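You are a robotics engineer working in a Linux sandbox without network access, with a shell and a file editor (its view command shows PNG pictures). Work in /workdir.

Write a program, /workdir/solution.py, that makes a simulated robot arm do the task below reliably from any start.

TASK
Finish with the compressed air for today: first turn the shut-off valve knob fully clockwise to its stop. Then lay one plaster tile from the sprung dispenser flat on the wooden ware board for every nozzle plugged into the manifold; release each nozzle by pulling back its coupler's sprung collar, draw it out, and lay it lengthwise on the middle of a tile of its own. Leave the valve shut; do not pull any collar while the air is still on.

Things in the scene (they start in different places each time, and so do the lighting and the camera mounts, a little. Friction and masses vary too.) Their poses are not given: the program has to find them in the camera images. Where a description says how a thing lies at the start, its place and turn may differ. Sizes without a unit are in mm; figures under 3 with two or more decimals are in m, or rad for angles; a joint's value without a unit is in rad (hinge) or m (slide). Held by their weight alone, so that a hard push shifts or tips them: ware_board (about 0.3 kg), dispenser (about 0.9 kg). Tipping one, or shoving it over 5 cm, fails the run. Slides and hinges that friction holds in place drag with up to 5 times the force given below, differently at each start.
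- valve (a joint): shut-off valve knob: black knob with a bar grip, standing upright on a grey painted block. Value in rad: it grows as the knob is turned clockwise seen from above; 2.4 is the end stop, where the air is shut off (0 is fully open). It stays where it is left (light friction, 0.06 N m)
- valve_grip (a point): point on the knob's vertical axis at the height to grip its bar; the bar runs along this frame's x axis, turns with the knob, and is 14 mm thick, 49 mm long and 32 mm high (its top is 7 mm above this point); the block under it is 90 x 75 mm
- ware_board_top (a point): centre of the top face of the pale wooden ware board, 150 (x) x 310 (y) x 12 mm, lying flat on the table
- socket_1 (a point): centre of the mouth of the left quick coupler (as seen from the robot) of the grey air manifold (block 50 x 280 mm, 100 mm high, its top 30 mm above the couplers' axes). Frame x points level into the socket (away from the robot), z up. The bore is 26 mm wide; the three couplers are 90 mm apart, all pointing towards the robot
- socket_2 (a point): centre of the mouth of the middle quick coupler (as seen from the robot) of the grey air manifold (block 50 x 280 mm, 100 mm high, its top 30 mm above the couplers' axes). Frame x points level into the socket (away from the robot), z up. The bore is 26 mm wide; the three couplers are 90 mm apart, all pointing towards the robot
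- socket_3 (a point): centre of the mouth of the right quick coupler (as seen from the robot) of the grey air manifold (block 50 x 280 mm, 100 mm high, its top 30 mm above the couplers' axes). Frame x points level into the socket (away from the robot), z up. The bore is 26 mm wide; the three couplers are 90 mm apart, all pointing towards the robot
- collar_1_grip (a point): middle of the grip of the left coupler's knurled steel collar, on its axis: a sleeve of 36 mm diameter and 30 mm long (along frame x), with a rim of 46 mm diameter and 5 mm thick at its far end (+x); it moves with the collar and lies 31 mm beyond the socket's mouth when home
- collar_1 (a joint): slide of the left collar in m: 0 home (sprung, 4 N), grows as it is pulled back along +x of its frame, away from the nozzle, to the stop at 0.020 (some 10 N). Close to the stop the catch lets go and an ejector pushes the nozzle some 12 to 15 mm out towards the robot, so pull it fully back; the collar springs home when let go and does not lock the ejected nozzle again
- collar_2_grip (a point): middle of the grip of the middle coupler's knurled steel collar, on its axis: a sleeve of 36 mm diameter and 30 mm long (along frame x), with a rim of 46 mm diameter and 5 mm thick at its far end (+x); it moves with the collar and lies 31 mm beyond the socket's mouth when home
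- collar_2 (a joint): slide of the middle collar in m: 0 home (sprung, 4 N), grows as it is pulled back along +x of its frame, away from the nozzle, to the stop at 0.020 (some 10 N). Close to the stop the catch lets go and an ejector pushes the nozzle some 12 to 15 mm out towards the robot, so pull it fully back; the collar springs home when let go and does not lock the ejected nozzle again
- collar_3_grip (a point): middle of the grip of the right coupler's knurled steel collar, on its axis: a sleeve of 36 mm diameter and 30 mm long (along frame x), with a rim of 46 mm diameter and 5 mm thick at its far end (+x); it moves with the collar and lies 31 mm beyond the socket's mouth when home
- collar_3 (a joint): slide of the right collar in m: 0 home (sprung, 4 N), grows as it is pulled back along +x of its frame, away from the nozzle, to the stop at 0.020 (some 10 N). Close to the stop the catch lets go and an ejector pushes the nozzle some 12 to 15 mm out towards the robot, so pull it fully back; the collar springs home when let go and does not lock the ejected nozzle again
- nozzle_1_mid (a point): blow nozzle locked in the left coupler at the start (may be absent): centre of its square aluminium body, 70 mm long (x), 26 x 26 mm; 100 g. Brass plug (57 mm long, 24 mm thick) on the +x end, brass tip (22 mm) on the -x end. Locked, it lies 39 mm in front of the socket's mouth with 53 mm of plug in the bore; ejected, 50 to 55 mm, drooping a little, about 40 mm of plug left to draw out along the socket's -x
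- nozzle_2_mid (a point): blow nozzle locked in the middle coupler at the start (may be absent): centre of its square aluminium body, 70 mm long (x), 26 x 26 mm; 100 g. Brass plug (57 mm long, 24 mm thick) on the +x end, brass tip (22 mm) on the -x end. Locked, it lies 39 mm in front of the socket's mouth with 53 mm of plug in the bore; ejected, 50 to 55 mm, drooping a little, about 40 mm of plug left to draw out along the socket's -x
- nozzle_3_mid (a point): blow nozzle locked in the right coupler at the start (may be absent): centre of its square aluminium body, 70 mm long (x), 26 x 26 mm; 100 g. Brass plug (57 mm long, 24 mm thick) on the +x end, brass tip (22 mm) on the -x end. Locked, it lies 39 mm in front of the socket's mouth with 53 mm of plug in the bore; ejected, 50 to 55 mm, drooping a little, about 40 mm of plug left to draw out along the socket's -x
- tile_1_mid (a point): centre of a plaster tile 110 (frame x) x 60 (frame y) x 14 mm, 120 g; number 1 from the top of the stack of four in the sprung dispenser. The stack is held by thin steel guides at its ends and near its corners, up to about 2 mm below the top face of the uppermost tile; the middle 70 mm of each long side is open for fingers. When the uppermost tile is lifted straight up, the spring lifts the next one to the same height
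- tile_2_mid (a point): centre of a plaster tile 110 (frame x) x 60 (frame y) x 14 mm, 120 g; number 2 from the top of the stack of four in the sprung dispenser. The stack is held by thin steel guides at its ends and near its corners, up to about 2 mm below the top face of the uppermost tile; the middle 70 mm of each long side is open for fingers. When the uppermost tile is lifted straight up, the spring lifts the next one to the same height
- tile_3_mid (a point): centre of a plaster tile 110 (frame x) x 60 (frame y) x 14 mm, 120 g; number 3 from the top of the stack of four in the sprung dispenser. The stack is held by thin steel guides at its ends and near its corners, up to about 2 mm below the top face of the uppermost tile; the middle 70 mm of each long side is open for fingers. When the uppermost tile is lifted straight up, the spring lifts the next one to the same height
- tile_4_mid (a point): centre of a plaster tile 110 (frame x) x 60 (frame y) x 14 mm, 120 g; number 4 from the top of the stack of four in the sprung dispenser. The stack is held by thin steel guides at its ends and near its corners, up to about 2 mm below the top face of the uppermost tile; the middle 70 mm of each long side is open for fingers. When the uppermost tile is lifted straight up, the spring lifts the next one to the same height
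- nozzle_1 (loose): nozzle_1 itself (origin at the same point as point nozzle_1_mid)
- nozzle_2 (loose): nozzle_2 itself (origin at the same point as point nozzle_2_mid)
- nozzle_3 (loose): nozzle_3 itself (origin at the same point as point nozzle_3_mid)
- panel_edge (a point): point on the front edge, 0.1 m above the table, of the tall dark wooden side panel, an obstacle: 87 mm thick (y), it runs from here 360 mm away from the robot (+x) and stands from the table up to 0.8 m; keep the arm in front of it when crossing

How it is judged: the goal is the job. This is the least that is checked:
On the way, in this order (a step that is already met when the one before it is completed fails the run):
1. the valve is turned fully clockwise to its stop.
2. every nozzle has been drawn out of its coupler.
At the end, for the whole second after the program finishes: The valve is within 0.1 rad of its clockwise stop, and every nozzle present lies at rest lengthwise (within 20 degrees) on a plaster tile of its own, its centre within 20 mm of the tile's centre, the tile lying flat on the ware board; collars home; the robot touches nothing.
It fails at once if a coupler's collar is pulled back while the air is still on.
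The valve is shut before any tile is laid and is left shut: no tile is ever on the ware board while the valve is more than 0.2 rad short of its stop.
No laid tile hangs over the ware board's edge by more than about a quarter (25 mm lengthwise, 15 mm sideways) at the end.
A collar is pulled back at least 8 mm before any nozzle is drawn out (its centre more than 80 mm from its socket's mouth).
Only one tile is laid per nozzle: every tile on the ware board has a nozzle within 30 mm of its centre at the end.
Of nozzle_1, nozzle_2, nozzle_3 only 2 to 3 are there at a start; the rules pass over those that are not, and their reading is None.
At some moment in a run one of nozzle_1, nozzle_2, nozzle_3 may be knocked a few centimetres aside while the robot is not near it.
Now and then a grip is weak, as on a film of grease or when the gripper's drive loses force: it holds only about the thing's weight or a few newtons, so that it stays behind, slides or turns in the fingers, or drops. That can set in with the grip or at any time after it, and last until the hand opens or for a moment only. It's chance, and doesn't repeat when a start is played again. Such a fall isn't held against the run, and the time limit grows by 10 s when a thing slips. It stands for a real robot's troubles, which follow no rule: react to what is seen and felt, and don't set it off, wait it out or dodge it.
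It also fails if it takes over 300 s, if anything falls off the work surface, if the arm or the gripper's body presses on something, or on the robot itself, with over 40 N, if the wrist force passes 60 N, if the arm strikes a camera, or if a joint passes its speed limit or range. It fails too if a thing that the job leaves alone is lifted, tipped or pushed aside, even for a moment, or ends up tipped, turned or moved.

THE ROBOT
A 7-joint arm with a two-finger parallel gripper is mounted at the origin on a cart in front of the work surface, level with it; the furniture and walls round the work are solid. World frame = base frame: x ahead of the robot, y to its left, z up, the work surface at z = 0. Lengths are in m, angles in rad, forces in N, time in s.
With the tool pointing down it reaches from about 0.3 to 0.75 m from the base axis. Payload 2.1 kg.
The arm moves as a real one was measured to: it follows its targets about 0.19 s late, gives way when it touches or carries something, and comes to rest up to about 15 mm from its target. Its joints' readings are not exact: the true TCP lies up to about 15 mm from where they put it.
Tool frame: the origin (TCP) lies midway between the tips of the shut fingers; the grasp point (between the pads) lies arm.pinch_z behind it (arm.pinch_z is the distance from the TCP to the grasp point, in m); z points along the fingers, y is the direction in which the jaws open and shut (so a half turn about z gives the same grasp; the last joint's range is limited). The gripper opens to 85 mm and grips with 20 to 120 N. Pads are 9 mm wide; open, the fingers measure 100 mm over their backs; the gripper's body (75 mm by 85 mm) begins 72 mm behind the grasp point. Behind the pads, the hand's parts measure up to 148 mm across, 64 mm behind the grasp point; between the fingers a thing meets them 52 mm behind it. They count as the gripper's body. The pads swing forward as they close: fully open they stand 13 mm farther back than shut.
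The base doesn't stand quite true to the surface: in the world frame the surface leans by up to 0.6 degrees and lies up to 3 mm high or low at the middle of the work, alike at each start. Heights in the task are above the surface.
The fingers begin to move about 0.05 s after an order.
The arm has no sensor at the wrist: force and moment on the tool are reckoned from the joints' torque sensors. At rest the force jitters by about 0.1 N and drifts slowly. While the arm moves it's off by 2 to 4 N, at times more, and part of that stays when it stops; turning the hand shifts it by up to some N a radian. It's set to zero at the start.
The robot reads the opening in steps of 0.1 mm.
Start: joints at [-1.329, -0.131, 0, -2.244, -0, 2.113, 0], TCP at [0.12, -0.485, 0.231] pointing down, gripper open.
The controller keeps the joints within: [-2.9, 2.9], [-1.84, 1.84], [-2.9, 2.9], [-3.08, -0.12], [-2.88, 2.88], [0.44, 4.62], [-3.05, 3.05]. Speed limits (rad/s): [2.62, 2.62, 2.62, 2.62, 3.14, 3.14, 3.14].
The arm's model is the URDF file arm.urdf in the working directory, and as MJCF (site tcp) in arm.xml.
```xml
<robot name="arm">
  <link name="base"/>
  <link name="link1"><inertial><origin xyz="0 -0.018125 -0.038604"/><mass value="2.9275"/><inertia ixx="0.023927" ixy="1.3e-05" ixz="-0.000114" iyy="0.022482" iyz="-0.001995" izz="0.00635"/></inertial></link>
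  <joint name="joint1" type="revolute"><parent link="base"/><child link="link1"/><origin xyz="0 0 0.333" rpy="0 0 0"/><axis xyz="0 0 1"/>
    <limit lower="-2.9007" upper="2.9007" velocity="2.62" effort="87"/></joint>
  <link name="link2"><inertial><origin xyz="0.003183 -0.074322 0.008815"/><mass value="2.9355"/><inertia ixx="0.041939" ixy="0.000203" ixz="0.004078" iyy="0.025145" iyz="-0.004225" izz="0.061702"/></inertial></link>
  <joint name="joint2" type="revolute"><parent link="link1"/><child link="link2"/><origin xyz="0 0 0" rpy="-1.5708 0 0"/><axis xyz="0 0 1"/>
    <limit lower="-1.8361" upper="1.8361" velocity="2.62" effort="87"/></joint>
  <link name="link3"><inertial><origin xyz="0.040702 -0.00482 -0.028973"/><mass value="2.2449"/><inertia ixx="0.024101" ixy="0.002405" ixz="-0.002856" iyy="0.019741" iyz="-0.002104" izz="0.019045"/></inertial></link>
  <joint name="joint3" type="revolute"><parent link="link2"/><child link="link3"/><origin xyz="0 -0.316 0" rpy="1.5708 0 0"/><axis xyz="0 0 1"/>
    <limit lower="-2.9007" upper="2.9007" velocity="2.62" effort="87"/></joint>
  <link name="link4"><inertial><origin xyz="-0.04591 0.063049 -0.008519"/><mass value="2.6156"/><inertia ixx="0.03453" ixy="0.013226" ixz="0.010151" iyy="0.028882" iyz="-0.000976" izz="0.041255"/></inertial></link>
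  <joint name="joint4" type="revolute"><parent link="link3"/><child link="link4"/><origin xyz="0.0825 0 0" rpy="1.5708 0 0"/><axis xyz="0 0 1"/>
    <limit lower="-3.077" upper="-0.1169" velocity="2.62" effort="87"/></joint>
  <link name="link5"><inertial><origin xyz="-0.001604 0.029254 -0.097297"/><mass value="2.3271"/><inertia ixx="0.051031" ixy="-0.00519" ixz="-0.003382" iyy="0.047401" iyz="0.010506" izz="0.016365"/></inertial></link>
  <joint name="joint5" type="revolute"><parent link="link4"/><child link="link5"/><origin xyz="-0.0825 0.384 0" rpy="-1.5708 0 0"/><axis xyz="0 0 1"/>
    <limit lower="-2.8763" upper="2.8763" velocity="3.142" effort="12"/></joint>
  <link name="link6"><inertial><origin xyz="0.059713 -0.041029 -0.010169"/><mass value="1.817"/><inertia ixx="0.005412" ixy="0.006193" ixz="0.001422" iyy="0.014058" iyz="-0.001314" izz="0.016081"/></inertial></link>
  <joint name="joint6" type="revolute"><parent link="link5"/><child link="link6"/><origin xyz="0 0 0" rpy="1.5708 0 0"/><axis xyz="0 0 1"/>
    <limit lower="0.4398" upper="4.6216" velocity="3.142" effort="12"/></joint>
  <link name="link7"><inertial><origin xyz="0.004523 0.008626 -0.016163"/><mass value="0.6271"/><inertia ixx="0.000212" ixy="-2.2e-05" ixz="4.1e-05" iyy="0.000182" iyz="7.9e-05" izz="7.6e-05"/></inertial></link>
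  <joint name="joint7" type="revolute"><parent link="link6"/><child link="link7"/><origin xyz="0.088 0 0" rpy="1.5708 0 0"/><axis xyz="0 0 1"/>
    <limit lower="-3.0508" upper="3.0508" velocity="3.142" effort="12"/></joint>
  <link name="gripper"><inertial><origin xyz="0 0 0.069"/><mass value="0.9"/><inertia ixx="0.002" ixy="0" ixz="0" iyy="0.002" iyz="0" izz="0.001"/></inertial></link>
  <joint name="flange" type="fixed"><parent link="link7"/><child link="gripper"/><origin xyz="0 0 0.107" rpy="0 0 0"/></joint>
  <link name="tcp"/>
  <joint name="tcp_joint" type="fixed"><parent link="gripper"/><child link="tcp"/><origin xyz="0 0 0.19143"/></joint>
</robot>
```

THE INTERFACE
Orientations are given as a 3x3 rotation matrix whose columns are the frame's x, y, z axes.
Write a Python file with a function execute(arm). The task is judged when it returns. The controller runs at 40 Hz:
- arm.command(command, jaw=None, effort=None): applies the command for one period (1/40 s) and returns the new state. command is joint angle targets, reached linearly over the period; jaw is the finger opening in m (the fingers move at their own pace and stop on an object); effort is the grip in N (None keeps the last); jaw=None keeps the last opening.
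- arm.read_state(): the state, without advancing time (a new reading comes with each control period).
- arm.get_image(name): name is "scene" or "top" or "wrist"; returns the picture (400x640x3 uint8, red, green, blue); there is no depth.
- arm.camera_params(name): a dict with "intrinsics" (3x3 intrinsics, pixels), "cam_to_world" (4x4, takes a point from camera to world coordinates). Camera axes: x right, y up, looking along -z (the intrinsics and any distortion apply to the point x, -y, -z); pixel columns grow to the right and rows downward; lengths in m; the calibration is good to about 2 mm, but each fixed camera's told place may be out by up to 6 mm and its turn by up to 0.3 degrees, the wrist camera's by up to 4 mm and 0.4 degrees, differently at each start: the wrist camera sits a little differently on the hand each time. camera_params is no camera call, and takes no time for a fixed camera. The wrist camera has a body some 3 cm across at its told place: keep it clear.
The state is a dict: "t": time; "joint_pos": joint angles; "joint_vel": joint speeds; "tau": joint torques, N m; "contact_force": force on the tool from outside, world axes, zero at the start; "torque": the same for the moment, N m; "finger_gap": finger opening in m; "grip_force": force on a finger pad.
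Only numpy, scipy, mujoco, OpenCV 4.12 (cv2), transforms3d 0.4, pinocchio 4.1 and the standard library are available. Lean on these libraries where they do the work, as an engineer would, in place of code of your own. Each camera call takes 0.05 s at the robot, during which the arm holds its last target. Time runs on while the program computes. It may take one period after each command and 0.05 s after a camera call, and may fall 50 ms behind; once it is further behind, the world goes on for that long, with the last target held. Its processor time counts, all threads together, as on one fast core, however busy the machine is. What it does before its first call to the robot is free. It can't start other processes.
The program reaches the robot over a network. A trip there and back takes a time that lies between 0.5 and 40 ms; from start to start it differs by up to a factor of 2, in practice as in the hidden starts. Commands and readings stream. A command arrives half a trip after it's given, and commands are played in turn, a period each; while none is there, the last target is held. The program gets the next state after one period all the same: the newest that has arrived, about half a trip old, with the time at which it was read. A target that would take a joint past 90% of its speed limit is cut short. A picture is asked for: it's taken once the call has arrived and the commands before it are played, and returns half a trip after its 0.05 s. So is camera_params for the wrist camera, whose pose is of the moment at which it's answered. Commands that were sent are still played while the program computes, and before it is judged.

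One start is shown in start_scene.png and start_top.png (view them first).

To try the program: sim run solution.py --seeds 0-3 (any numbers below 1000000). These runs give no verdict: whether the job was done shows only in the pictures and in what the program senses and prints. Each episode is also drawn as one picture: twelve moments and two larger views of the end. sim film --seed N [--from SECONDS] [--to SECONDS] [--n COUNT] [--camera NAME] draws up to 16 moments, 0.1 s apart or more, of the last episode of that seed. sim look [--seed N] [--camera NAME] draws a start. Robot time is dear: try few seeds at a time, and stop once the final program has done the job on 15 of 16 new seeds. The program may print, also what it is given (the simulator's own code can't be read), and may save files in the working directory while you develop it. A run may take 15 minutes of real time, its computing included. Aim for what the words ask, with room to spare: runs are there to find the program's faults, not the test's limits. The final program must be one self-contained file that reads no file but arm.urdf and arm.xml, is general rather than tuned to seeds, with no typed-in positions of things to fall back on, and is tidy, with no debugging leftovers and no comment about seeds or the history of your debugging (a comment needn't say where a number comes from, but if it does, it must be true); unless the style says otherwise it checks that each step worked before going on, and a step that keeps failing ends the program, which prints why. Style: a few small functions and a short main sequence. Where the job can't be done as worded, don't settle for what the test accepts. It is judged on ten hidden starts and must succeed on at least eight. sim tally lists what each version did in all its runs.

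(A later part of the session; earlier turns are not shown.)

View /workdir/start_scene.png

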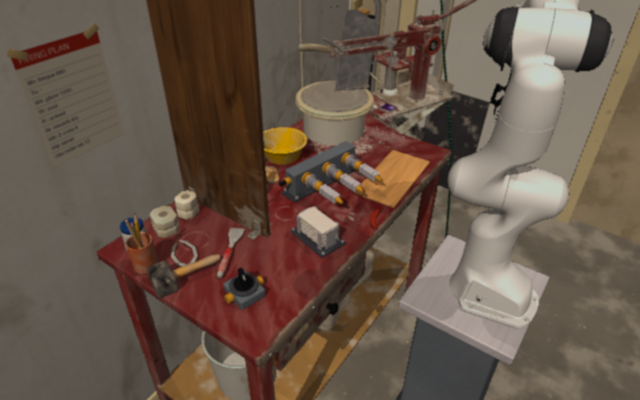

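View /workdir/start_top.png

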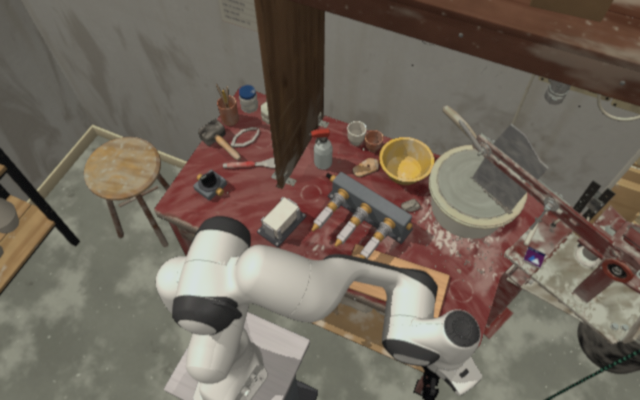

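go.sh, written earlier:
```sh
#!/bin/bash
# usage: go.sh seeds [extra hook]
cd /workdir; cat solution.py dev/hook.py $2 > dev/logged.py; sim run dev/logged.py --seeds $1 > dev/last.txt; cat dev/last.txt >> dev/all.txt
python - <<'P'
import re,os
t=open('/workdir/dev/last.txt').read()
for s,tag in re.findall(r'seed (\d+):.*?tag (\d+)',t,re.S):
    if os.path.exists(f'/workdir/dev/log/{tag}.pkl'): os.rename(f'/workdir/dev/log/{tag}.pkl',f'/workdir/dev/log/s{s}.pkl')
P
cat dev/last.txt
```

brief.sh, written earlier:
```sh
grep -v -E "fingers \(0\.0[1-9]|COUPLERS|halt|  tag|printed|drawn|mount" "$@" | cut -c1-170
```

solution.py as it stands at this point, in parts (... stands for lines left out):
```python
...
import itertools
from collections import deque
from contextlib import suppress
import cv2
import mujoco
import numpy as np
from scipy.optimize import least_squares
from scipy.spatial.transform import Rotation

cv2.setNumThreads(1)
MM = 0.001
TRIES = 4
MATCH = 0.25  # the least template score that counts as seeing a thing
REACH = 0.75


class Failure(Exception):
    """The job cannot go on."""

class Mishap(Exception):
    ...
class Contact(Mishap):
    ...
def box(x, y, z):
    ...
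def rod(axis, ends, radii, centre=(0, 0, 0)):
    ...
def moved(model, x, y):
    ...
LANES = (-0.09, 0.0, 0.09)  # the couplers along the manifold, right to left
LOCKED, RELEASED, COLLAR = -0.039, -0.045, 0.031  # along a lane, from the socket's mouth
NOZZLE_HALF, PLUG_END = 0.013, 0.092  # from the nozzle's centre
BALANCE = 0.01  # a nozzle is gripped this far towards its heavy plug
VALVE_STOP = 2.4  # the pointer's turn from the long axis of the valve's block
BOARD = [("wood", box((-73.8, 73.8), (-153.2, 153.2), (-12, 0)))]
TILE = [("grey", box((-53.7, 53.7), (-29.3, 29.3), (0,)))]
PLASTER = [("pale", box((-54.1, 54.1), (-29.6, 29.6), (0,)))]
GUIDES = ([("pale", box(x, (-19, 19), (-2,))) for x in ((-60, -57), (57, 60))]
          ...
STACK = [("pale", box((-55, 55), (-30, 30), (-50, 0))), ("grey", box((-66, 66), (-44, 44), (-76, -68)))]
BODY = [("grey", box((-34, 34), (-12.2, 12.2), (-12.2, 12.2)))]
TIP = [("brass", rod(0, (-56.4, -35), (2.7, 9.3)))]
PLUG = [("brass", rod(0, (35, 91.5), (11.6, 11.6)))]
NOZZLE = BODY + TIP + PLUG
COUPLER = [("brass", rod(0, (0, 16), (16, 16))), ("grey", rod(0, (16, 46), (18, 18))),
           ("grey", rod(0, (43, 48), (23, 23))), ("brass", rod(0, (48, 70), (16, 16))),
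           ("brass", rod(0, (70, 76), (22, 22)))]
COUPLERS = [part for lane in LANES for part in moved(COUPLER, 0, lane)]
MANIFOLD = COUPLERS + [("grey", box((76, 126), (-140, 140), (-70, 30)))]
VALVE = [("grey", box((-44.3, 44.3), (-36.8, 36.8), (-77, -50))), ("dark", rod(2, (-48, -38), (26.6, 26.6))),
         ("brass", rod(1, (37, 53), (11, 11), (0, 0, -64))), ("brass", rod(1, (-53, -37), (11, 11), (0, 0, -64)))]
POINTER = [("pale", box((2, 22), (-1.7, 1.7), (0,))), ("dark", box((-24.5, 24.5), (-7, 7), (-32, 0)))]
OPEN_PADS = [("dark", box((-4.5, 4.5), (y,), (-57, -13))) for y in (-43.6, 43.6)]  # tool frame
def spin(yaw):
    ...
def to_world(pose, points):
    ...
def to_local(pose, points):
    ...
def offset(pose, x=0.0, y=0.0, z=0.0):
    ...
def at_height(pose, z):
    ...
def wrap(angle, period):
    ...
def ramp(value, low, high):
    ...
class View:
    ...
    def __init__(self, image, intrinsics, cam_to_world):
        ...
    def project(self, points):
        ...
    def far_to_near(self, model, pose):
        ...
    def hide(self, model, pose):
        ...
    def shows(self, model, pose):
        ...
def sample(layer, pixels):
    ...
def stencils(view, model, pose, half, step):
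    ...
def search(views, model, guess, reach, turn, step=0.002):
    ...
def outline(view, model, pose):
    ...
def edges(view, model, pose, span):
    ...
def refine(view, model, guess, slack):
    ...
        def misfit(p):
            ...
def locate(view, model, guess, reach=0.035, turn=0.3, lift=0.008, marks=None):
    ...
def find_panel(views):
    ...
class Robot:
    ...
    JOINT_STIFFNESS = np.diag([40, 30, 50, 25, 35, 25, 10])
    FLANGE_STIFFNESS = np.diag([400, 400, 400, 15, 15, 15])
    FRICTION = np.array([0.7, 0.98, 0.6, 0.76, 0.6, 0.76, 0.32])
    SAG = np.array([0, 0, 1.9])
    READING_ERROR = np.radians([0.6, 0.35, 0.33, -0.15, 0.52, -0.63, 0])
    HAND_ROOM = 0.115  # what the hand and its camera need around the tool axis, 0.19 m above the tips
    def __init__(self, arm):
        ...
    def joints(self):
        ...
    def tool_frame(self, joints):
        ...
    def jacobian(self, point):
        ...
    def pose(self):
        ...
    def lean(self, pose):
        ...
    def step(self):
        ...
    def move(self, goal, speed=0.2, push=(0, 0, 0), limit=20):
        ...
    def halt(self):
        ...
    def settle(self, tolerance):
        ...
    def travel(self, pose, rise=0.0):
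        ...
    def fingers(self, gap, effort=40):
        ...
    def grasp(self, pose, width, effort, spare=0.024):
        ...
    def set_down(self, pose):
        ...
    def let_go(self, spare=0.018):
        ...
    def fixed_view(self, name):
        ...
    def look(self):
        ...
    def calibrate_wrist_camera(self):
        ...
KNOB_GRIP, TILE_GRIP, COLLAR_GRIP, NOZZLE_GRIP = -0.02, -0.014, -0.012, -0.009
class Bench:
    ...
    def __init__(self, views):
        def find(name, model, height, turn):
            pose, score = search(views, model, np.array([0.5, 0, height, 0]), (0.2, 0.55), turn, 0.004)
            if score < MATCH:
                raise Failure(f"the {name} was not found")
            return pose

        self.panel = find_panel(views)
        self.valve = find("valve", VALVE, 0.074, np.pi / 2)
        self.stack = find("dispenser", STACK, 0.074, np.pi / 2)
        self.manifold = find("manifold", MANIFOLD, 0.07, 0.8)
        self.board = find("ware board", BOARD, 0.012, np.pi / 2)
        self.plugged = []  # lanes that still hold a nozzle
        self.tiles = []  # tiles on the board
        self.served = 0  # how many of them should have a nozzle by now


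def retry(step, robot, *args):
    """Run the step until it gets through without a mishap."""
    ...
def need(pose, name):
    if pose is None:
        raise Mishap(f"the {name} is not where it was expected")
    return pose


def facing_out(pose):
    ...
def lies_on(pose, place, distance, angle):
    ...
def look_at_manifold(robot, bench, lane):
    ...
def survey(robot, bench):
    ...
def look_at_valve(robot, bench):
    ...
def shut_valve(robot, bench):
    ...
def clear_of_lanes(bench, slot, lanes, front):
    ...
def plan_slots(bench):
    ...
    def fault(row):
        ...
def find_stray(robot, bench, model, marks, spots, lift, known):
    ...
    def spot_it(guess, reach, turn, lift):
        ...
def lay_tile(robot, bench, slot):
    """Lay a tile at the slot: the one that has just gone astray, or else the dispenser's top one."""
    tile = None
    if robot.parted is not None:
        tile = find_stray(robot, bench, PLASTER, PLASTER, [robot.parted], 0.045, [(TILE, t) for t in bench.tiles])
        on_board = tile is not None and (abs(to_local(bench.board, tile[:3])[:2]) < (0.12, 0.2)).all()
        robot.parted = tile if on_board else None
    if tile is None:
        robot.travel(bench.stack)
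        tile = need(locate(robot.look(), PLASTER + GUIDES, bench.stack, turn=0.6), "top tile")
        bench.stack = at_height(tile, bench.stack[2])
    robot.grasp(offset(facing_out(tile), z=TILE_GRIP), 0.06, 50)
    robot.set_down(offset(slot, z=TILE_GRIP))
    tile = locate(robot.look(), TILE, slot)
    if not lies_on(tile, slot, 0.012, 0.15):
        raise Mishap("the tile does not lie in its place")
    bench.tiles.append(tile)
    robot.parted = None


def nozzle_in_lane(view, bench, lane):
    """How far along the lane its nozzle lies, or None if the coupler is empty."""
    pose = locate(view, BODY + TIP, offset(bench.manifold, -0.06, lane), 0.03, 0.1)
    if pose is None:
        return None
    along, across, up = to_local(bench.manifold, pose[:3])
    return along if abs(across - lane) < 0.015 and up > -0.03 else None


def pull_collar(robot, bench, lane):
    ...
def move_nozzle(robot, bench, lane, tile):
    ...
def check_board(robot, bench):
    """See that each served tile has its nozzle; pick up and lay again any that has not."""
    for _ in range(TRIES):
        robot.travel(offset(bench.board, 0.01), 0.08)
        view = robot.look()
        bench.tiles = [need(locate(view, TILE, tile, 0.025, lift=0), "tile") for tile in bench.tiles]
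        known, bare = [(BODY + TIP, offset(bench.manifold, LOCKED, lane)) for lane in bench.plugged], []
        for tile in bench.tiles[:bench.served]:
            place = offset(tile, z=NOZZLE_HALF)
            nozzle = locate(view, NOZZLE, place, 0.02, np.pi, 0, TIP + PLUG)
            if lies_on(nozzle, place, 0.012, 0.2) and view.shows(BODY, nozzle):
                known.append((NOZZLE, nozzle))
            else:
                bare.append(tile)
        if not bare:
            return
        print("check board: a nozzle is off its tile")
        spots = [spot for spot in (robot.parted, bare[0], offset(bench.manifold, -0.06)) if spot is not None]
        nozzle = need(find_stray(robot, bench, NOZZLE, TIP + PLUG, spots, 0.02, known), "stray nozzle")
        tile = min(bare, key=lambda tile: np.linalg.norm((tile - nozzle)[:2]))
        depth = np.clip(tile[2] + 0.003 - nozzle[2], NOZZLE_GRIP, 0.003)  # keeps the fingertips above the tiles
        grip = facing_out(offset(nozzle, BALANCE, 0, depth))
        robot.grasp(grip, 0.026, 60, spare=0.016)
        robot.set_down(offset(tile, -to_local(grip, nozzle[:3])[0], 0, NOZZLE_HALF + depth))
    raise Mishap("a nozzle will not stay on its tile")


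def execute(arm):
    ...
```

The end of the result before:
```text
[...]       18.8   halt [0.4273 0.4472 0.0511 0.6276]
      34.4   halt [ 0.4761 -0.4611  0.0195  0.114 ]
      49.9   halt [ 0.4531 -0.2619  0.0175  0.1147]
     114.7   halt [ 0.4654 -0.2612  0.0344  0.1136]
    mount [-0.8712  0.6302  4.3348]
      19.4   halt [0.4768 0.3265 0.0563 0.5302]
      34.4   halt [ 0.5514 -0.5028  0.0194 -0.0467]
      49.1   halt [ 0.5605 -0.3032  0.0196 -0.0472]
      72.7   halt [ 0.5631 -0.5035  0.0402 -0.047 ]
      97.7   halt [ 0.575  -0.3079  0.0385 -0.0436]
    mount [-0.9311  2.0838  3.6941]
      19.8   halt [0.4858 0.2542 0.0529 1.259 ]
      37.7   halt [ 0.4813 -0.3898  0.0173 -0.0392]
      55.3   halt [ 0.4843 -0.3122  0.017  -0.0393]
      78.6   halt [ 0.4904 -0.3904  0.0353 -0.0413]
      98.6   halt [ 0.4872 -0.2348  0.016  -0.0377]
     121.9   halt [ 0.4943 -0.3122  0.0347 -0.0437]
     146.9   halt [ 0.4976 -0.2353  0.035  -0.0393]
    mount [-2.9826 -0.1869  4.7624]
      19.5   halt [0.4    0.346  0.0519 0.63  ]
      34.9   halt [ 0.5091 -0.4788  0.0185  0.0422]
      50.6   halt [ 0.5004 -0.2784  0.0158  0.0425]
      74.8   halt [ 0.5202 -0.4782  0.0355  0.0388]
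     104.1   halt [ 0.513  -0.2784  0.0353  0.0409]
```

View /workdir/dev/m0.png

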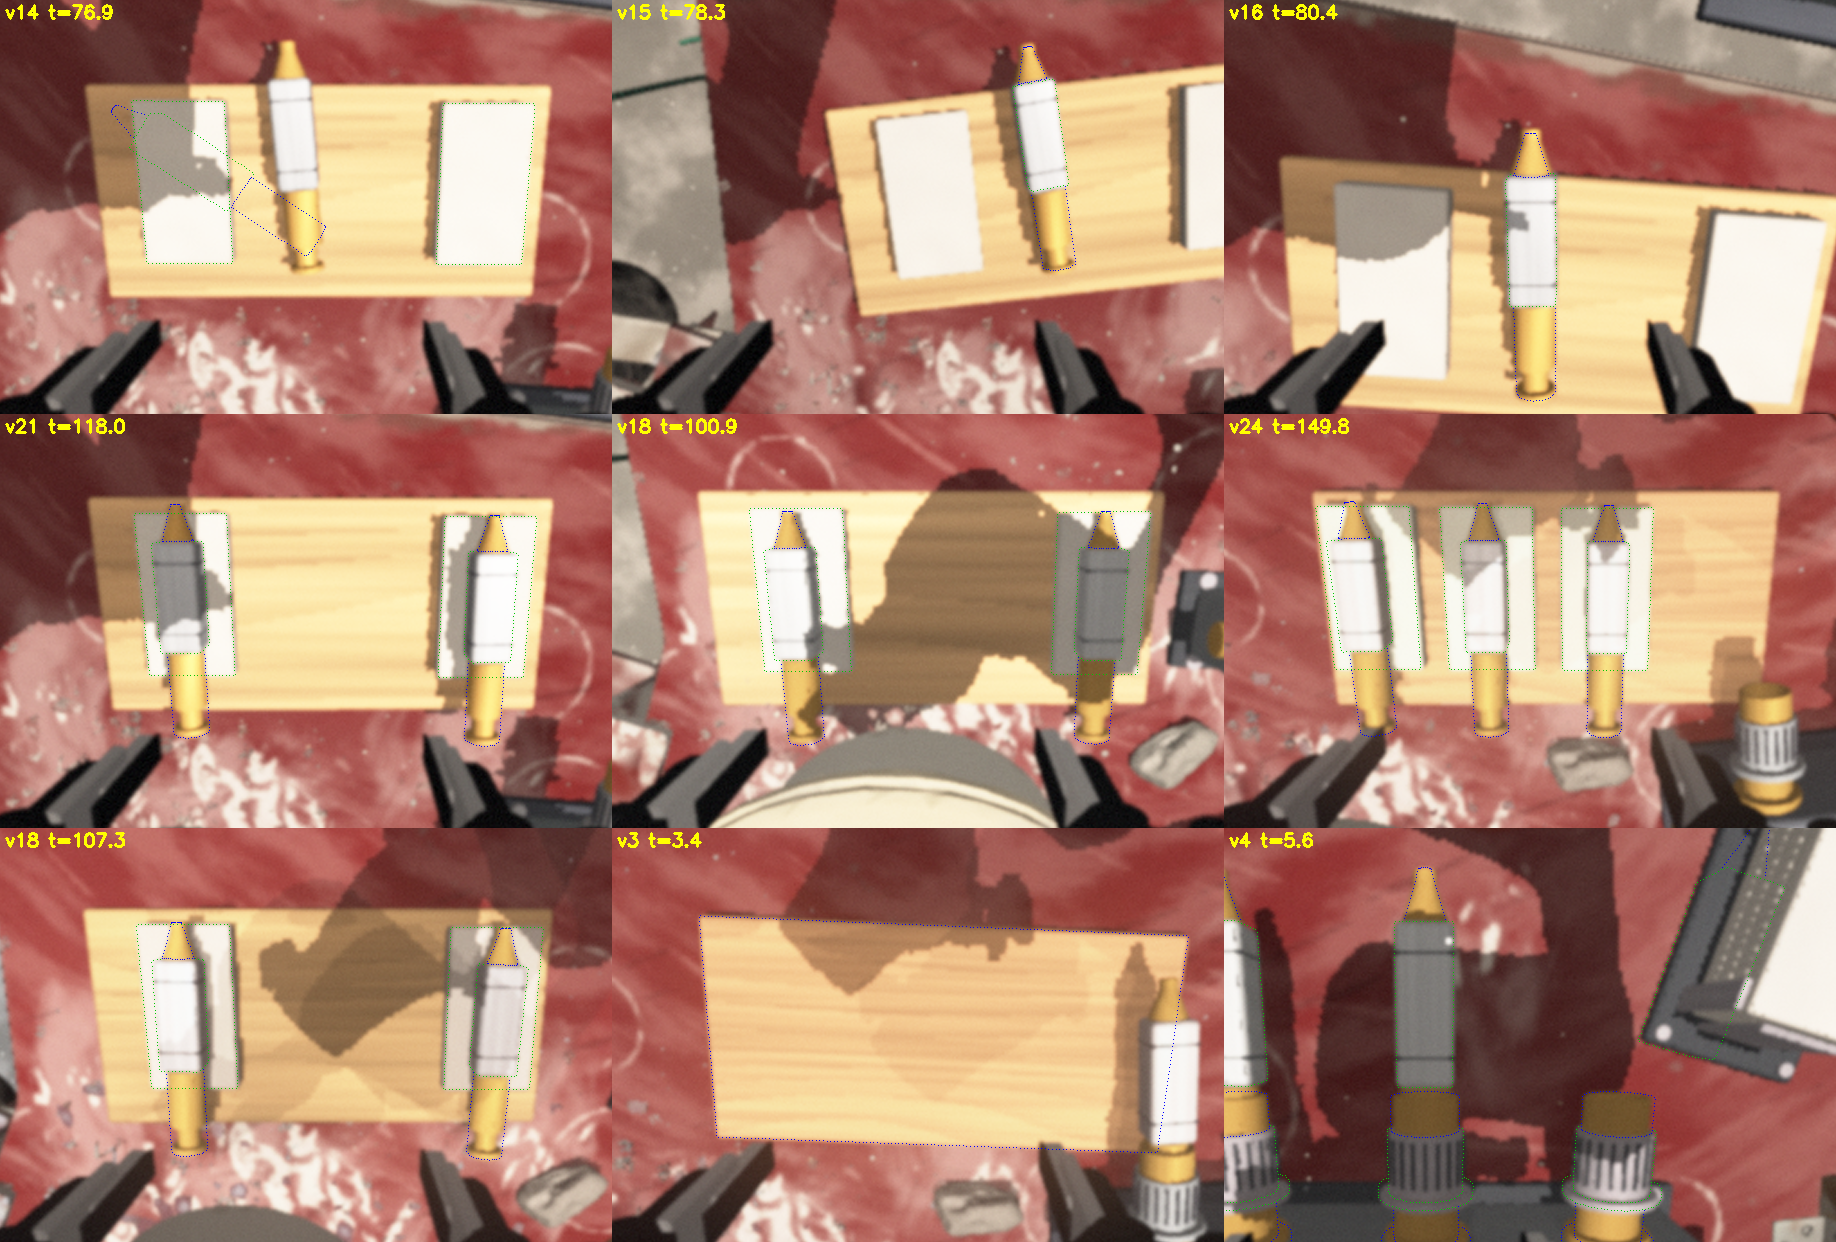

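```bash
cd /workdir; python - <<'E'
s=open('solution.py').read()
def rep(a,b):
    global s
    assert s.count(a)==1,a
    s=s.replace(a,b)
rep('MATCH = 0.25 ','MATCH = 0.32 ')
rep('if score < MATCH:','if score < 0.22:')
rep('''    if pose is None:
        return None
    along, across, up''','''    if pose is None or not view.shows(BODY + TIP, pose):
        return None
    along, across, up''')
rep('''        on_board = tile is not None and (abs(to_local(bench.board, tile[:3])[:2]) < (0.12, 0.2)).all()
        robot.parted = tile if on_board else None
''','''        robot.parted = tile if tile is not None and bench.over_board(tile, margin=0.045) else None
''')
rep('''should have a nozzle by now
''','''should have a nozzle by now

    def over_board(self, pose, margin=0.0):
        return (abs(to_local(self.board, pose[:3])[:2]) < np.array([0.075, 0.155]) + margin).all()
''')
rep('''        tile = min(bare,''','''        nozzle[2] = max(nozzle[2], bench.board[2] + NOZZLE_HALF - (0 if bench.over_board(nozzle) else 0.014))
        tile = min(bare,''')
open('solution.py','w').write(s)
E
cat > dev/drop.py <<'E'
# forced drops: (width, nth grasp of that width, seconds after the grasp)
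_PLANS={'23437':[(.06,1,2.3),(.026,1,.9),(.026,3,4.2)],      # seed 1
        '90145':[(.06,1,3.4),(.06,3,.75),(.026,1,2.6)],      # seed 2
        '76074':[(.06,2,2.9),(.026,1,1.15),(.026,3,5.0)],    # seed 7
        '95295':[(.06,1,4.4),(.026,2,4.3),(.036,1,.3)]}      # seed 16
_cnt={};_due=[None]
def _after(s,r,pose,width,*a,**k):
    _cnt[width]=_cnt.get(width,0)+1;_due[0]=None
    for w,n,dt in _PLANS[os.path.basename(_F[0].name)[:5]]:
        if (w,n)==(width,_cnt[width]): _due[0]=s.state['t']+dt; print(_t(),'WILL DROP',w,'in',dt)
import os
_wrapm(Robot,'grasp',_after)
class _A:
    def __init__(s,a): s.a=a
    def __getattr__(s,k): return getattr(s.a,k)
    def command(s,q,jaw=None,effort=None):
        t=s.a.read_state()['t']
        if _due[0] and _due[0]<t<_due[0]+.4 and _R[0].held: jaw=_R[0].held+.006
        return s.a.command(q,jaw,effort)
_ex2=execute
def execute(arm): _ex2(_A(arm))
E
time dev/go.sh 1,2,7,16 dev/drop.py | dev/brief.sh | grep -v -E " TILE |valve r|rough"
```

```text
seed 1: ran (132.17 s, 3.47 s of it while the program computed)
  peaks (forces smoothed over 0.04 s; joint_speed as a share of its limit): {'wrist_N': 20.09, 'joint_speed': 0.55}
       3.1 v3 BOARD [ 0.4395 -0.3383  0.0168  0.1008] d [-0.5 -6.3  4.8  8.4] score 0.90 
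       5.2 v4 front [ 0.4476 -0.1728  0.0701 -0.224 ] d [ -18.1  -30.3    0.3 -210.2] score 0.05 NONE
       5.2 v4 front [ 0.487  -0.0522  0.0688 -0.0242] d [ 20.    0.3  -1.  -10.4] score 0.83 
       5.2 v4 front [ 0.4885  0.0371  0.0695 -0.0117] d [20.2 -0.4 -0.3  2.2] score 0.81 
    plugged [0.0, 0.09] slots [np.float64(-0.085), np.float64(0.115)]
       8.7 v5 VALVE [ 0.4368  0.3337  0.0746 -0.2863] d [-3.2 13.7  0.6 83.3] score 0.72 
      13.6   fingers (0.0, 100) 9.5 err [-0.2 -0.4  0.  -2.2] z 0.0546 F [-3.2  3.8  0.5]
      20.8 v6 VALVE [ 0.4366  0.3336  0.0748 -0.2802] d [-0.2 -0.1  0.2  6.1] score 0.70 
      22.7 v7 front [0.4432 0.1672 0.0752 0.1485] d [-4.8  3.2  1.2 56.1] score 0.71 
      25.3   fingers (0.0, 50) 56.9 err [ 0.1 -0.3 -0.3 -1.3] z 0.0609 F [1.3 4.5 1.1]
      25.3 WILL DROP 0.06 in 2.3
    lay tile: the load slipped out of the fingers
      29.5 STRAY SEARCH
      30.8 v8 PLASTER [ 0.4786 -0.0158  0.0956 -1.5899] d [   40.4   153.8    33.8 -1695.5] score 0.37 
      30.8 stray None
      33.3 v9 front [0.4433 0.1672 0.0755 0.1472] d [ 0.1 -0.   1.5 -1.3] score 0.71 
      35.9   fingers (0.0, 50) 56.9 err [-0.2  0.2 -0.3  1.8] z 0.0611 F [-0.   3.8  0.6]
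      48.4 v11 front [0.4432 0.1672 0.0751 0.1475] d [-0.   0.   1.1  0.2] score 0.71 
      50.9   fingers (0.0, 50) 56.9 err [-0.2 -0.1 -0.4  0.7] z 0.0608 F [0.9 3.4 1.6]
      61.5 v13 front [ 0.4864 -0.0519  0.0685 -0.0255] d [ 19.3   0.5  -0.8 -11.4] score 0.84 
      64.4   fingers (0.0, 60) 32.2 err [-0.3  0.7  0.  -0.4] z 0.0573 F [1.1 3.5 0.8]
      69.6 v14 front [ 0.4724 -0.052   0.0656 -0.0245] d [  5.3   0.2  -4.  -10. ] score 0.83 
      72.9   fingers (0.0, 60) 23.6 err [ 0.2  0.6 -0.1 -1.7] z 0.0575 F [1.1 3.5 0.8]
      72.9 WILL DROP 0.026 in 0.9
    move nozzle: the load slipped out of the fingers
      77.7 v15 front [ 0.4514 -0.0477  0.0281 -0.1008] d [-15.8   4.7 -41.5 -86.6] score 0.52 
      79.9 v16 NOZZLE [ 0.4231 -0.4415  0.0455 -0.2881] d [ -15.9  -18.2    0.  -388.9] score 0.08 NONE
    check board: a nozzle is off its tile
      79.9 STRAY SEARCH
      82.0 v17 NOZZLE [ 0.4519 -0.0503  0.0141 -0.0706] d [ 19.3  -0.1 -22.7 -54.5] score 0.67 
      83.9 v18 NOZZLE [ 0.4513 -0.0506  0.018  -0.0797] d [-0.6 -0.3  3.9 -9. ] score 0.71 
      83.9 stray [ 0.4513 -0.0506  0.018  -0.0797]
      87.1   fingers (0.0, 60) 26.3 err [0.3 1.2 0.4 2.2] z 0.0214 F [ 0.7  2.4 -0.8]
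      97.2 v19 NOZZLE [ 0.4432 -0.4225  0.0455  0.1473] d [ 4.5  1.1 -0.  48.9] score 0.65 
      99.7 v20 front [ 0.489   0.0381  0.069  -0.0241] d [21.3  0.1 -2.8 -9.8] score 0.77 
     102.5   fingers (0.0, 60) 32.1 err [-0.1  0.5  0.1 -0.3] z 0.0599 F [1.5 3.9 0. ]
     107.7 v21 front [ 0.4736  0.0383  0.0665 -0.0251] d [  6.   -0.7  -6.5 -10.6] score 0.77 
     111.0   fingers (0.0, 60) 23.2 err [ 0.1 -0.1 -0.1 -0.4] z 0.0610 F [1.5 3.7 0.8]
     111.0 WILL DROP 0.026 in 4.2
    move nozzle: the load slipped out of the fingers
     116.1 v22 front [ 0.4777  0.0381  0.0673 -0.0223] d [ 9.6 -0.2 -4.  -6.2] score 0.77 
     119.3   fingers (0.0, 60) 23.5 err [-0.1 -0.2 -0.1 -0.5] z 0.0598 F [ 0.1  3.5 -0.5]
     121.7 v23 front [ 0.4196  0.0383  0.0674 -0.0245] d [-0.5 -0.6 -1.5 -8.4] score 0.75 
     130.7 v24 NOZZLE [ 0.4431 -0.4223  0.0455  0.1448] d [ 4.2  1.1 -0.  46.3] score 0.64 
     130.7 v24 NOZZLE [ 0.4221 -0.2278  0.0432  0.1003] d [ 3.1 -1.3 -0.   3.5] score 0.56 
     130.7 end
seed 2: ran (138.21 s, 3.81 s of it while the program computed)
  peaks (forces smoothed over 0.04 s; joint_speed as a share of its limit): {'wrist_N': 20.07, 'joint_speed': 0.56}
       3.0 v3 BOARD [ 0.4751 -0.3696  0.0173  0.1146] d [-0.9  2.4  5.3 22.2] score 0.95 
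       5.2 v4 front [ 0.5023 -0.1586  0.0699  0.02  ] d [20.   1.7 -0.6 -6.1] score 0.91 
       5.2 v4 front [ 0.465  -0.0504  0.0716  0.0678] d [-15.   20.    1.1  41.7] score 0.06 NONE
       5.2 v4 front [0.4976 0.0199 0.0713 0.0281] d [20.   0.2  0.8  2. ] score 0.88 
    plugged [-0.09, 0.09] slots [np.float64(-0.09), np.float64(0.11)]
       9.2 v5 VALVE [ 0.4307  0.4487  0.0711 -0.0141] d [  -9.3   20.7   -2.9 -106.5] score 0.76 
      14.4   fingers (0.0, 100) 9.8 err [-0.8 -1.3  0.1 -1.9] z 0.0512 F [-1.8 -1.4 -0.5]
      21.9 v6 VALVE [ 0.4313  0.4481  0.0696 -0.0138] d [ 0.6 -0.7 -1.5  0.3] score 0.78 
      23.8 v7 front [ 0.4331  0.2564  0.0753 -0.0265] d [ -6.9   8.4   1.3 -26.5] score 0.77 
      26.5   fingers (0.0, 50) 56.9 err [ 0.1  0.2 -0.   2. ] z 0.0613 F [-0.1 -0.2 -0.2]
      26.5 WILL DROP 0.06 in 3.4
    lay tile: the load slipped out of the fingers
      31.9 STRAY SEARCH
      33.2 v8 PLASTER [ 0.4722 -0.2447  0.0333 -2.9543] d [    5.6   158.1   -29.  -3047.4] score 0.89 
      35.3 v9 PLASTER [ 0.4704 -0.2425  0.0318 -2.9562] d [-1.9  2.3 -1.5 -1.9] score 0.91 
      35.3 stray [ 0.4704 -0.2425  0.0318 -2.9562]
      38.4   fingers (0.0, 50) 56.6 err [ 0.8 -0.6  1.9  0.4] z 0.0197 F [-1.3  0.7 -1.2]
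      50.3 v11 front [ 0.4329  0.2565  0.0753 -0.0268] d [-0.2  0.1  1.3 -0.3] score 0.75 
      53.0   fingers (0.0, 50) 56.9 err [-0.  -0.5 -0.5  1.1] z 0.0607 F [-0.8 -0.3 -0.4]
      53.0 WILL DROP 0.06 in 0.75
    lay tile: the load slipped out of the fingers
      55.7 STRAY SEARCH
      57.1 v12 PLASTER [0.2824 0.3222 0.0182 0.0013] d [-150.8   66.2  -44.1   27.1] score 0.39 
      59.2 v13 PLASTER [0.2631 0.3339 0.0399 0.0216] d [-19.2  11.7  21.7  20.4] score 0.04 NONE
      59.2 stray None
      60.7 v14 front [ 0.4331  0.2569  0.0752 -0.0269] d [ 0.2  0.5  1.2 -0. ] score 0.75 
      63.6   fingers (0.0, 50) 56.9 err [ 0.1 -0.8 -0.5 -0.5] z 0.0607 F [0.5 0.9 0.1]
      74.3 v16 front [ 0.5027 -0.1591  0.0722  0.0198] d [21.4 -1.2  2.2 18.6] score 0.92 
      77.2   fingers (0.0, 60) 32.4 err [-0.2 -0.2  0.   0.8] z 0.0580 F [ 0.2  0.5 -0.1]
      82.5 v17 front [ 0.4889 -0.1597  0.0692  0.0178] d [ 7.7 -2.  -0.5 17.7] score 0.92 
      85.8   fingers (0.0, 60) 23.6 err [-0.  -0.6 -0.1 -0.3] z 0.0580 F [-0.4  2.   0.2]
      85.8 WILL DROP 0.026 in 2.6
      88.1 v18 front [ 0.4326 -0.1576  0.0699 -0.027 ] d [ -0.6   0.7   2.9 -27.1] score 0.80 
    move nozzle: the load slipped out of the fingers
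      91.8 v19 front [ 0.4455 -0.1466  0.0151 -0.5676] d [ -37.9   13.2  -56.4 -584.3] score 0.91 
      93.8 v20 NOZZLE [ 0.489  -0.4642  0.046  -3.0069] d [   13.     -6.      0.  -3124.7] score 0.00 NONE
    check board: a nozzle is off its tile
      93.8 STRAY SEARCH
      95.7 v21 NOZZLE [ 0.4456 -0.1471  0.0182 -0.5628] d [  -0.1   12.   -19.1 -562.4] score 0.74 
      97.8 v22 NOZZLE [ 0.4455 -0.1474  0.0176 -0.5615] d [-0.1 -0.3 -0.6  1.3] score 0.74 
      97.8 stray [ 0.4455 -0.1474  0.0176 -0.5615]
     101.7   fingers (0.0, 60) 22.2 err [0.6 0.3 0.7 0.1] z 0.0213 F [ 0.5  0.9 -0.9]
     111.2 v23 NOZZLE [ 0.4762 -0.4574  0.046   0.1196] d [0.4 0.9 0.  1.1] score 0.68 
     113.7 v24 front [0.4966 0.0209 0.07   0.0205] d [20.4  0.5 -0.7 -8.4] score 0.91 
     116.6   fingers (0.0, 60) 32.2 err [-0.2 -0.8 -0.  -0.8] z 0.0587 F [-1.  -1.1 -1.9]
     121.9 v25 front [0.4821 0.0205 0.0675 0.0196] d [ 5.3  1.1 -1.7 -8.2] score 0.90 
     125.2   fingers (0.0, 60) 23.6 err [ 0.2 -0.5 -0.1  0.9] z 0.0572 F [-0.3 -0.6 -0.3]
     127.4 v26 front [0.4283 0.0173 0.0681 0.0148] d [ -0.7  -0.3   1.9 -13. ] score 0.80 
     136.7 v27 NOZZLE [ 0.4763 -0.4572  0.046   0.1198] d [ 0.5  1.  -0.   2.5] score 0.68 
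     136.7 v27 NOZZLE [ 0.4565 -0.2622  0.0449  0.1233] d [ 2.1 -0.5  0.   8.5] score 0.65 
     136.7 end
seed 7: ran (166.78 s, 10.71 s of it while the program computed)
  peaks (forces smoothed over 0.04 s; joint_speed as a share of its limit): {'wrist_N': 20.68, 'joint_speed': 0.59}
       3.2 v3 BOARD [ 0.4479 -0.284   0.0163  0.129 ] d [ 3.9 -0.   4.3 36.6] score 0.90 
       4.9 v4 front [ 0.4647 -0.2094  0.069  -0.1223] d [ 20.5  -1.8  -4.1 -14.5] score 0.90 
       4.9 v4 front [ 0.4441 -0.1457  0.0732 -0.2053] d [ -9.8 -27.6   0.1 -97.6] score 0.02 NONE
       4.9 v4 front [ 0.4836 -0.0313  0.0693 -0.0985] d [20.  -2.7 -3.8  9.3] score 0.89 
    plugged [-0.09, 0.09] slots [np.float64(-0.115), np.float64(-0.04)]
       9.5 v5 VALVE [0.5241 0.2771 0.0748 0.528 ] d [   0.1   17.1    0.8 -118.8] score 0.60 
      15.9   fingers (0.0, 100) 9.5 err [-0.  -0.3  0.  -1.3] z 0.0548 F [-2.2 -2.7 -0.3]
      23.7 v6 VALVE [0.5238 0.2766 0.0754 0.5316] d [-0.3 -0.4  0.7  3.7] score 0.56 
      26.9 v7 front [ 0.4702  0.1259  0.0754 -0.281 ] d [-1.8  5.9  1.4 -3.8] score 0.69 
      29.6   fingers (0.0, 50) 56.9 err [-0.2  0.1 -0.4  1. ] z 0.0610 F [-0.8  0.9  0.3]
      43.2 v9 front [ 0.4703  0.1259  0.0751 -0.2802] d [0.1 0.1 1.1 0.8] score 0.69 
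      46.0   fingers (0.0, 50) 56.9 err [-0.2  0.3 -0.4  0.3] z 0.0607 F [-0.7  1.   0.1]
      46.0 WILL DROP 0.06 in 2.9
    lay tile: the load slipped out of the fingers
      50.8 STRAY SEARCH
      52.2 v10 PLASTER [ 0.4597 -0.0409  0.0825 -0.1738] d [  11.3  154.8   21.2 -153.7] score 0.56 
      54.2 v11 PLASTER [ 0.4607 -0.012   0.0799 -0.1738] d [ 1.  28.9 -2.6 -0. ] score 0.45 
      54.2 stray [ 0.4607 -0.012   0.0799 -0.1738]
      57.3   fingers (0.0, 50) 23.3 err [ -0.6 -12.3   2.1 -17.2] z 0.0680 F [-6.5 -5.6  7.4]
    lay tile: the fingers closed to 23 mm on a thing 60 mm wide
      60.8 v12 front [ 0.4701  0.126   0.0753 -0.2806] d [-0.2  0.1  1.3 -0.4] score 0.64 
      63.5   fingers (0.0, 50) 56.9 err [-0.1 -0.3 -0.4  0.8] z 0.0609 F [-1.2 -0.5  1.6]
      74.7 v14 front [ 0.4653 -0.2096  0.0714 -0.1189] d [ 19.6  -2.2   2.1 -15.4] score 0.87 
      77.7   fingers (0.0, 60) 32.4 err [-0.4 -0.5 -0.1 -1.8] z 0.0572 F [-1.3  0.2 -1.2]
      82.9 v15 front [ 0.4507 -0.208   0.0679 -0.1241] d [  5.   -0.7  -1.2 -21.4] score 0.87 
      86.2   fingers (0.0, 60) 23.7 err [ 0.2  0.1 -0.2 -0.7] z 0.0569 F [-2.2  0.5 -0.6]
      86.2 WILL DROP 0.026 in 1.15
    move nozzle: the load slipped out of the fingers
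      91.3 v16 front [ 0.4158 -0.2033  0.0203 -0.1123] d [-30.    4.2 -49.1  -9.1] score 0.85 
      93.0 v17 NOZZLE [ 0.474  -0.3876  0.0454  1.2156] d [  20.2   12.2   -0.  1086.6] score 0.02 NONE
    check board: a nozzle is off its tile
      93.0 STRAY SEARCH
      94.5 v18 NOZZLE [ 0.4165 -0.203   0.0295 -0.1184] d [  8.   -0.3  -6.8 -15.2] score 0.66 
      96.5 v19 NOZZLE [ 0.4166 -0.2033  0.0277 -0.1188] d [ 0.  -0.3 -1.9 -0.4] score 0.69 
      96.5 stray [ 0.4166 -0.2033  0.0277 -0.1188]
      99.5   fingers (0.0, 60) 22.3 err [ 0.7 -0.3  0.8 -1. ] z 0.0331 F [-1.7  0.7 -0.6]
     109.1 v20 NOZZLE [ 0.4535 -0.4018  0.0454  0.111 ] d [ -0.2  -2.    0.  -18.1] score 0.66 
     111.2 v21 front [ 0.4842 -0.03    0.0701 -0.1171] d [ 21.6  -1.6  -3.  -18. ] score 0.67 
     114.1   fingers (0.0, 60) 32.0 err [-0.2 -0.5 -0.  -1. ] z 0.0611 F [-1.8 -0.4  0.1]
     119.4 v22 front [ 0.4689 -0.0292  0.0668 -0.1134] d [  6.1  -0.8  -6.3 -14. ] score 0.70 
     122.6   fingers (0.0, 60) 23.3 err [ 0.3 -0.7  0.1 -0.1] z 0.0614 F [-1.1  1.  -0.3]
     122.6 WILL DROP 0.026 in 5.0
     124.9 v23 front [ 0.4138 -0.0245  0.068  -0.1126] d [ -1.5  -0.3  -2.2 -13.2] score 0.63 
    move nozzle: the load slipped out of the fingers
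     131.6 v24 front [ 0.4777 -0.0154  0.0711 -0.1765] d [ 14.4  13.6  -0.  -74.1] score 0.25 NONE
     133.7 v25 NOZZLE [ 0.4536 -0.402   0.0454  0.1201] d [-0.3 -2.  -0.  -7.1] score 0.68 
     133.7 v25 NOZZLE [ 0.4821 -0.3467  0.0446  0.7048] d [ 37.7 -21.6  -0.  574.1] score 0.66 
    check board: a nozzle is off its tile
     133.7 STRAY SEARCH
     135.0 v26 NOZZLE [ 0.5889 -0.261   0.021  -2.3862] d [  133.5    62.8   -15.3 -2513.6] score 0.63 
     136.6 v27 NOZZLE [ 0.5913 -0.2608  0.018  -2.3879] d [  146.9    64.3   -18.3 -2518.5] score 0.63 
     138.9 v28 NOZZLE [ 0.5904 -0.2856  0.0154 -2.4628] d [  136.3  -167.1   -20.9 -2360.4] score 0.65 
     138.9 stray None
    check board: the stray nozzle is not where it was expected
     142.1 v29 NOZZLE [ 0.4537 -0.402   0.0454  0.1164] d [ -0.   -2.1   0.  -10.7] score 0.67 
     142.1 v29 NOZZLE [ 0.4688 -0.3274  0.0446  0.3455] d [ 24.5  -2.2  -0.  215.9] score 0.45 
    check board: a nozzle is off its tile
     142.1 STRAY SEARCH
     143.4 v30 NOZZLE [ 0.5888 -0.2611  0.0211 -2.387 ] d [  133.4    62.6   -15.2 -2514.4] score 0.63 
     144.9 v31 NOZZLE [ 0.5914 -0.261   0.0181 -2.3918] d [  147.1    64.1   -18.2 -2521.4] score 0.63 
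     147.2 v32 NOZZLE [ 0.5885 -0.2818  0.0194 -2.4355] d [  134.4  -163.3   -16.9 -2333.1] score 0.64 
     147.2 stray None
    check board: the stray nozzle is not where it was expected
     150.4 v33 NOZZLE [ 0.4537 -0.402   0.0454  0.118 ] d [-0.1 -2.  -0.  -8.7] score 0.67 
     150.4 v33 NOZZLE [ 0.483  -0.3478  0.0446  0.7372] d [ 38.7 -22.7  -0.  607. ] score 0.71 
    check board: a nozzle is off its tile
     150.4 STRAY SEARCH
     151.7 v34 NOZZLE [ 0.5889 -0.261   0.0208 -2.3846] d [  133.4    62.8   -15.5 -2512.1] score 0.63 
     153.2 v35 NOZZLE [ 0.5915 -0.2609  0.0178 -2.3895] d [  147.2    64.2   -18.5 -2519.7] score 0.63 
     155.5 v36 NOZZLE [ 0.5841 -0.2744  0.0308 -2.4251] d [  130.   -155.9    -5.5 -2322.7] score 0.62 
     155.5 stray None
    check board: the stray nozzle is not where it was expected
     158.6 v37 NOZZLE [ 0.4538 -0.402   0.0454  0.1177] d [-0. -2.  0. -9.] score 0.67 
     158.6 v37 NOZZLE [ 0.4829 -0.348   0.0446  0.7377] d [ 38.6 -22.8  -0.  607.6] score 0.71 
    check board: a nozzle is off its tile
     158.6 STRAY SEARCH
     159.9 v38 NOZZLE [ 0.589  -0.261   0.0205 -2.3851] d [  133.6    62.8   -15.8 -2512.5] score 0.63 
     161.5 v39 NOZZLE [ 0.5915 -0.261   0.018  -2.3914] d [  147.2    64.1   -18.3 -2521.5] score 0.64 
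     163.9 v40 NOZZLE [ 0.5913 -0.2873  0.0112 -2.44  ] d [  137.2  -168.8   -25.1 -2337.6] score 0.66 
     163.9 stray None
    check board: the stray nozzle is not where it was expected
    Stopped: 'check board' failed 4 times
     165.5 end
seed 16: ran (180.76 s, 10.28 s of it while the program computed)
  peaks (forces smoothed over 0.04 s; joint_speed as a share of its limit): {'wrist_N': 21.87, 'joint_speed': 0.58}
       3.1 v3 BOARD [ 0.5147 -0.3923  0.0161  0.0428] d [ 6.7  7.7  4.1 42.8] score 0.94 
       5.5 v4 front [ 0.423  -0.0682  0.0695 -0.3189] d [ 19.3  -4.6  -1.1 -14.6] score 0.90 
       5.5 v4 front [ 0.4138 -0.0102  0.0707 -0.209 ] d [-16.9 -32.4   0.1  95.4] score 0.03 NONE
       5.5 v4 front [ 0.4769  0.1021  0.0682 -0.3005] d [19.3 -5.9 -2.4  3.8] score 0.87 
    plugged [-0.09, 0.09] slots [np.float64(-0.085), np.float64(0.115)]
       8.7 v5 VALVE [0.4041 0.3478 0.0718 0.0021] d [-7.9 19.8 -2.2  2.1] score 0.72 
      14.1   fingers (0.0, 100) 9.8 err [-0.4 -0.8 -0.2 -1.4] z 0.0516 F [-1.1  1.3 -0.6]
      22.5 v6 VALVE [0.4045 0.3471 0.0712 0.001 ] d [ 0.4 -0.7 -0.6 -1.1] score 0.77 
      24.3 v7 front [0.4446 0.2173 0.0743 0.5752] d [-7.4 13.3  0.3 20.8] score 0.62 
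      26.9   fingers (0.0, 50) 57.0 err [-0.   0.3 -0.3  1.7] z 0.0599 F [2.  3.1 0.4]
      26.9 WILL DROP 0.06 in 4.4
    lay tile: the load slipped out of the fingers
      33.3 STRAY SEARCH
      34.6 v8 PLASTER [ 0.4953 -0.4611  0.0315 -0.0933] d [ -13.2   16.6  -29.7 -135.5] score 0.60 
      36.1 v9 PLASTER [ 0.4951 -0.4616  0.032  -0.0926] d [-0.3 -0.5  0.6  0.7] score 0.62 
      36.1 stray [ 0.4951 -0.4616  0.032  -0.0926]
      39.2   fingers (0.0, 50) 56.9 err [ 0.8 -0.7  2.   0.7] z 0.0201 F [ 1.2  0.6 -1.3]
      50.2 v11 front [0.4444 0.2176 0.074  0.5766] d [-0.2  0.2  0.   1.4] score 0.64 
      52.9   fingers (0.0, 50) 57.0 err [ 0.2 -0.3 -0.4  0.6] z 0.0597 F [1.1 2.  1. ]
      63.8 v13 front [ 0.4232 -0.0693  0.0695 -0.3111] d [18.6 -6.1  0.9 -3.3] score 0.88 
      66.7   fingers (0.0, 60) 32.4 err [-0.  -0.1  0.  -1. ] z 0.0567 F [ 1.8 -0.5 -1.5]
      66.7 WILL DROP 0.036 in 0.3
      72.0 v14 front [ 0.4096 -0.0651  0.0665 -0.3109] d [ 4.7 -1.8 -1.9 -5.1] score 0.89 
      75.4   fingers (0.0, 60) 23.6 err [ 0.4 -0.1  0.2  1.1] z 0.0565 F [1.2 0.1 0.7]
      77.5 v15 front [ 0.3581 -0.0488  0.068  -0.3331] d [ -1.4   0.1   2.6 -27.3] score 0.62 
      87.8 v16 NOZZLE [ 0.5107 -0.4776  0.0452  0.0279] d [  1.   -0.9  -0.  -11.4] score 0.64 
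      92.8 v17 front [ 0.4764  0.1032  0.0691 -0.3057] d [19.4 -6.  -1.1 -3.7] score 0.88 
      96.7   fingers (0.0, 60) 32.4 err [ 0.2  0.6  0.5 -3.3] z 0.0587 F [ 3.3 -0.4 -2.7]
     101.9 v18 front [ 0.4627  0.1074  0.0672 -0.3068] d [ 5.7 -1.4 -2.5 -4.6] score 0.87 
     105.1   fingers (0.0, 60) 23.5 err [-0.   0.6 -0.1 -0.7] z 0.0578 F [0.8 0.3 0.2]
     105.1 WILL DROP 0.026 in 4.3
     107.3 v19 front [ 0.4105  0.1236  0.0669 -0.332 ] d [ -0.6  -0.1   0.  -29.9] score 0.77 
    move nozzle: the load slipped out of the fingers
     115.0 v20 front [ 0.4398  0.1416  0.0697 -0.301 ] d [-17.3  32.7   0.    1.5] score 0.09 NONE
     119.9 v21 NOZZLE [ 0.5105 -0.4778  0.0452  0.0255] d [  1.2  -1.   -0.  -12.6] score 0.65 
     119.9 v21 NOZZLE [ 0.4841 -0.2881  0.0435 -1.0684] d [  -17.6    -9.5     0.  -1112. ] score 0.03 NONE
    check board: a nozzle is off its tile
     119.9 STRAY SEARCH
     122.0 v22 NOZZLE [ 0.4402 -0.0634 -0.044   1.7223] d [ -41.8  101.9  -80.1 1804.9] score 0.17 NONE
     124.0 v23 NOZZLE [ 0.4229 -0.071  -0.0114  1.5471] d [ -78.8  207.6  -47.5 1503.5] score 0.17 NONE
     126.6 v24 NOZZLE [0.4644 0.0134 0.0118 0.333 ] d [ 34.1  -9.5 -24.3 635.5] score 0.73 
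     128.6 v25 NOZZLE [0.4627 0.0144 0.0146 0.3281] d [-1.7  0.9  2.9 -5. ] score 0.75 
     128.6 stray [0.4627 0.0144 0.0146 0.3281]
    check board: the fingers came down on something
     135.9 v26 NOZZLE [ 0.5106 -0.4777  0.0452  0.0286] d [ 1.3 -0.9 -0.  -9.8] score 0.65 
     135.9 v26 NOZZLE [ 0.4828 -0.2879  0.0435 -1.0138] d [  -18.9    -9.3     0.  -1058. ] score 0.03 NONE
    check board: a nozzle is off its tile
     135.9 STRAY SEARCH
     137.9 v27 NOZZLE [ 0.4414 -0.0734 -0.0184  1.7558] d [ -40.6   91.8  -54.5 1838.4] score 0.17 NONE
     139.9 v28 NOZZLE [ 0.4351 -0.1237  0.0587  1.6828] d [ -66.7  154.8   22.6 1638.7] score 0.12 NONE
     142.7 v29 NOZZLE [0.4643 0.0136 0.012  0.3337] d [ 34.   -9.4 -24.1 636.1] score 0.74 
     144.7 v30 NOZZLE [0.4626 0.0144 0.0147 0.3282] d [-1.6  0.8  2.7 -5.5] score 0.75 
     144.7 stray [0.4626 0.0144 0.0147 0.3282]
    check board: the fingers came down on something
     151.2 v31 NOZZLE [ 0.5107 -0.4777  0.0452  0.028 ] d [  1.4  -0.9  -0.  -10.6] score 0.65 
     151.2 v31 NOZZLE [ 0.4851 -0.29    0.0435 -1.0604] d [  -16.8   -11.4     0.  -1104.9] score 0.04 NONE
    check board: a nozzle is off its tile
     151.2 STRAY SEARCH
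     153.3 v32 NOZZLE [ 0.44   -0.0654 -0.0391  1.7232] d [ -42.1   99.9  -75.2 1805.8] score 0.17 NONE
     155.3 v33 NOZZLE [ 0.4384 -0.0789  0.0007  1.7253] d [ -63.4  199.6  -35.4 1680.8] score 0.16 NONE
     158.0 v34 NOZZLE [0.4642 0.0136 0.0121 0.3334] d [ 33.9  -9.3 -24.1 635.8] score 0.73 
     160.1 v35 NOZZLE [0.4627 0.0144 0.0145 0.3279] d [-1.5  0.7  2.5 -5.5] score 0.76 
     160.1 stray [0.4627 0.0144 0.0145 0.3279]
    check board: the fingers came down on something
     166.6 v36 NOZZLE [ 0.5108 -0.4776  0.0452  0.0298] d [ 1.4 -0.8 -0.  -8.4] score 0.64 
     166.6 v36 NOZZLE [ 0.486  -0.2874  0.0435 -1.1415] d [  -15.8    -8.9     0.  -1186.4] score 0.03 NONE
    check board: a nozzle is off its tile
     166.6 STRAY SEARCH
     168.7 v37 NOZZLE [ 0.4414 -0.074  -0.0166  1.7587] d [ -40.6   91.2  -52.7 1841.4] score 0.17 NONE
     170.7 v38 NOZZLE [ 0.4388 -0.0759 -0.0033  1.7298] d [ -63.   202.6  -39.4 1684.9] score 0.16 NONE
     173.3 v39 NOZZLE [0.4643 0.0136 0.0117 0.3355] d [ 34.   -9.3 -24.4 637.9] score 0.73 
     175.4 v40 NOZZLE [0.4626 0.0143 0.0147 0.3286] d [-1.7  0.8  3.  -6.9] score 0.76 
     175.4 stray [0.4626 0.0143 0.0147 0.3286]
    check board: the fingers came down on something
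    Stopped: 'check board' failed 4 times
     179.4 end
4 run

real	6m26.978s
user	0m0.100s
sys	0m0.045s
```

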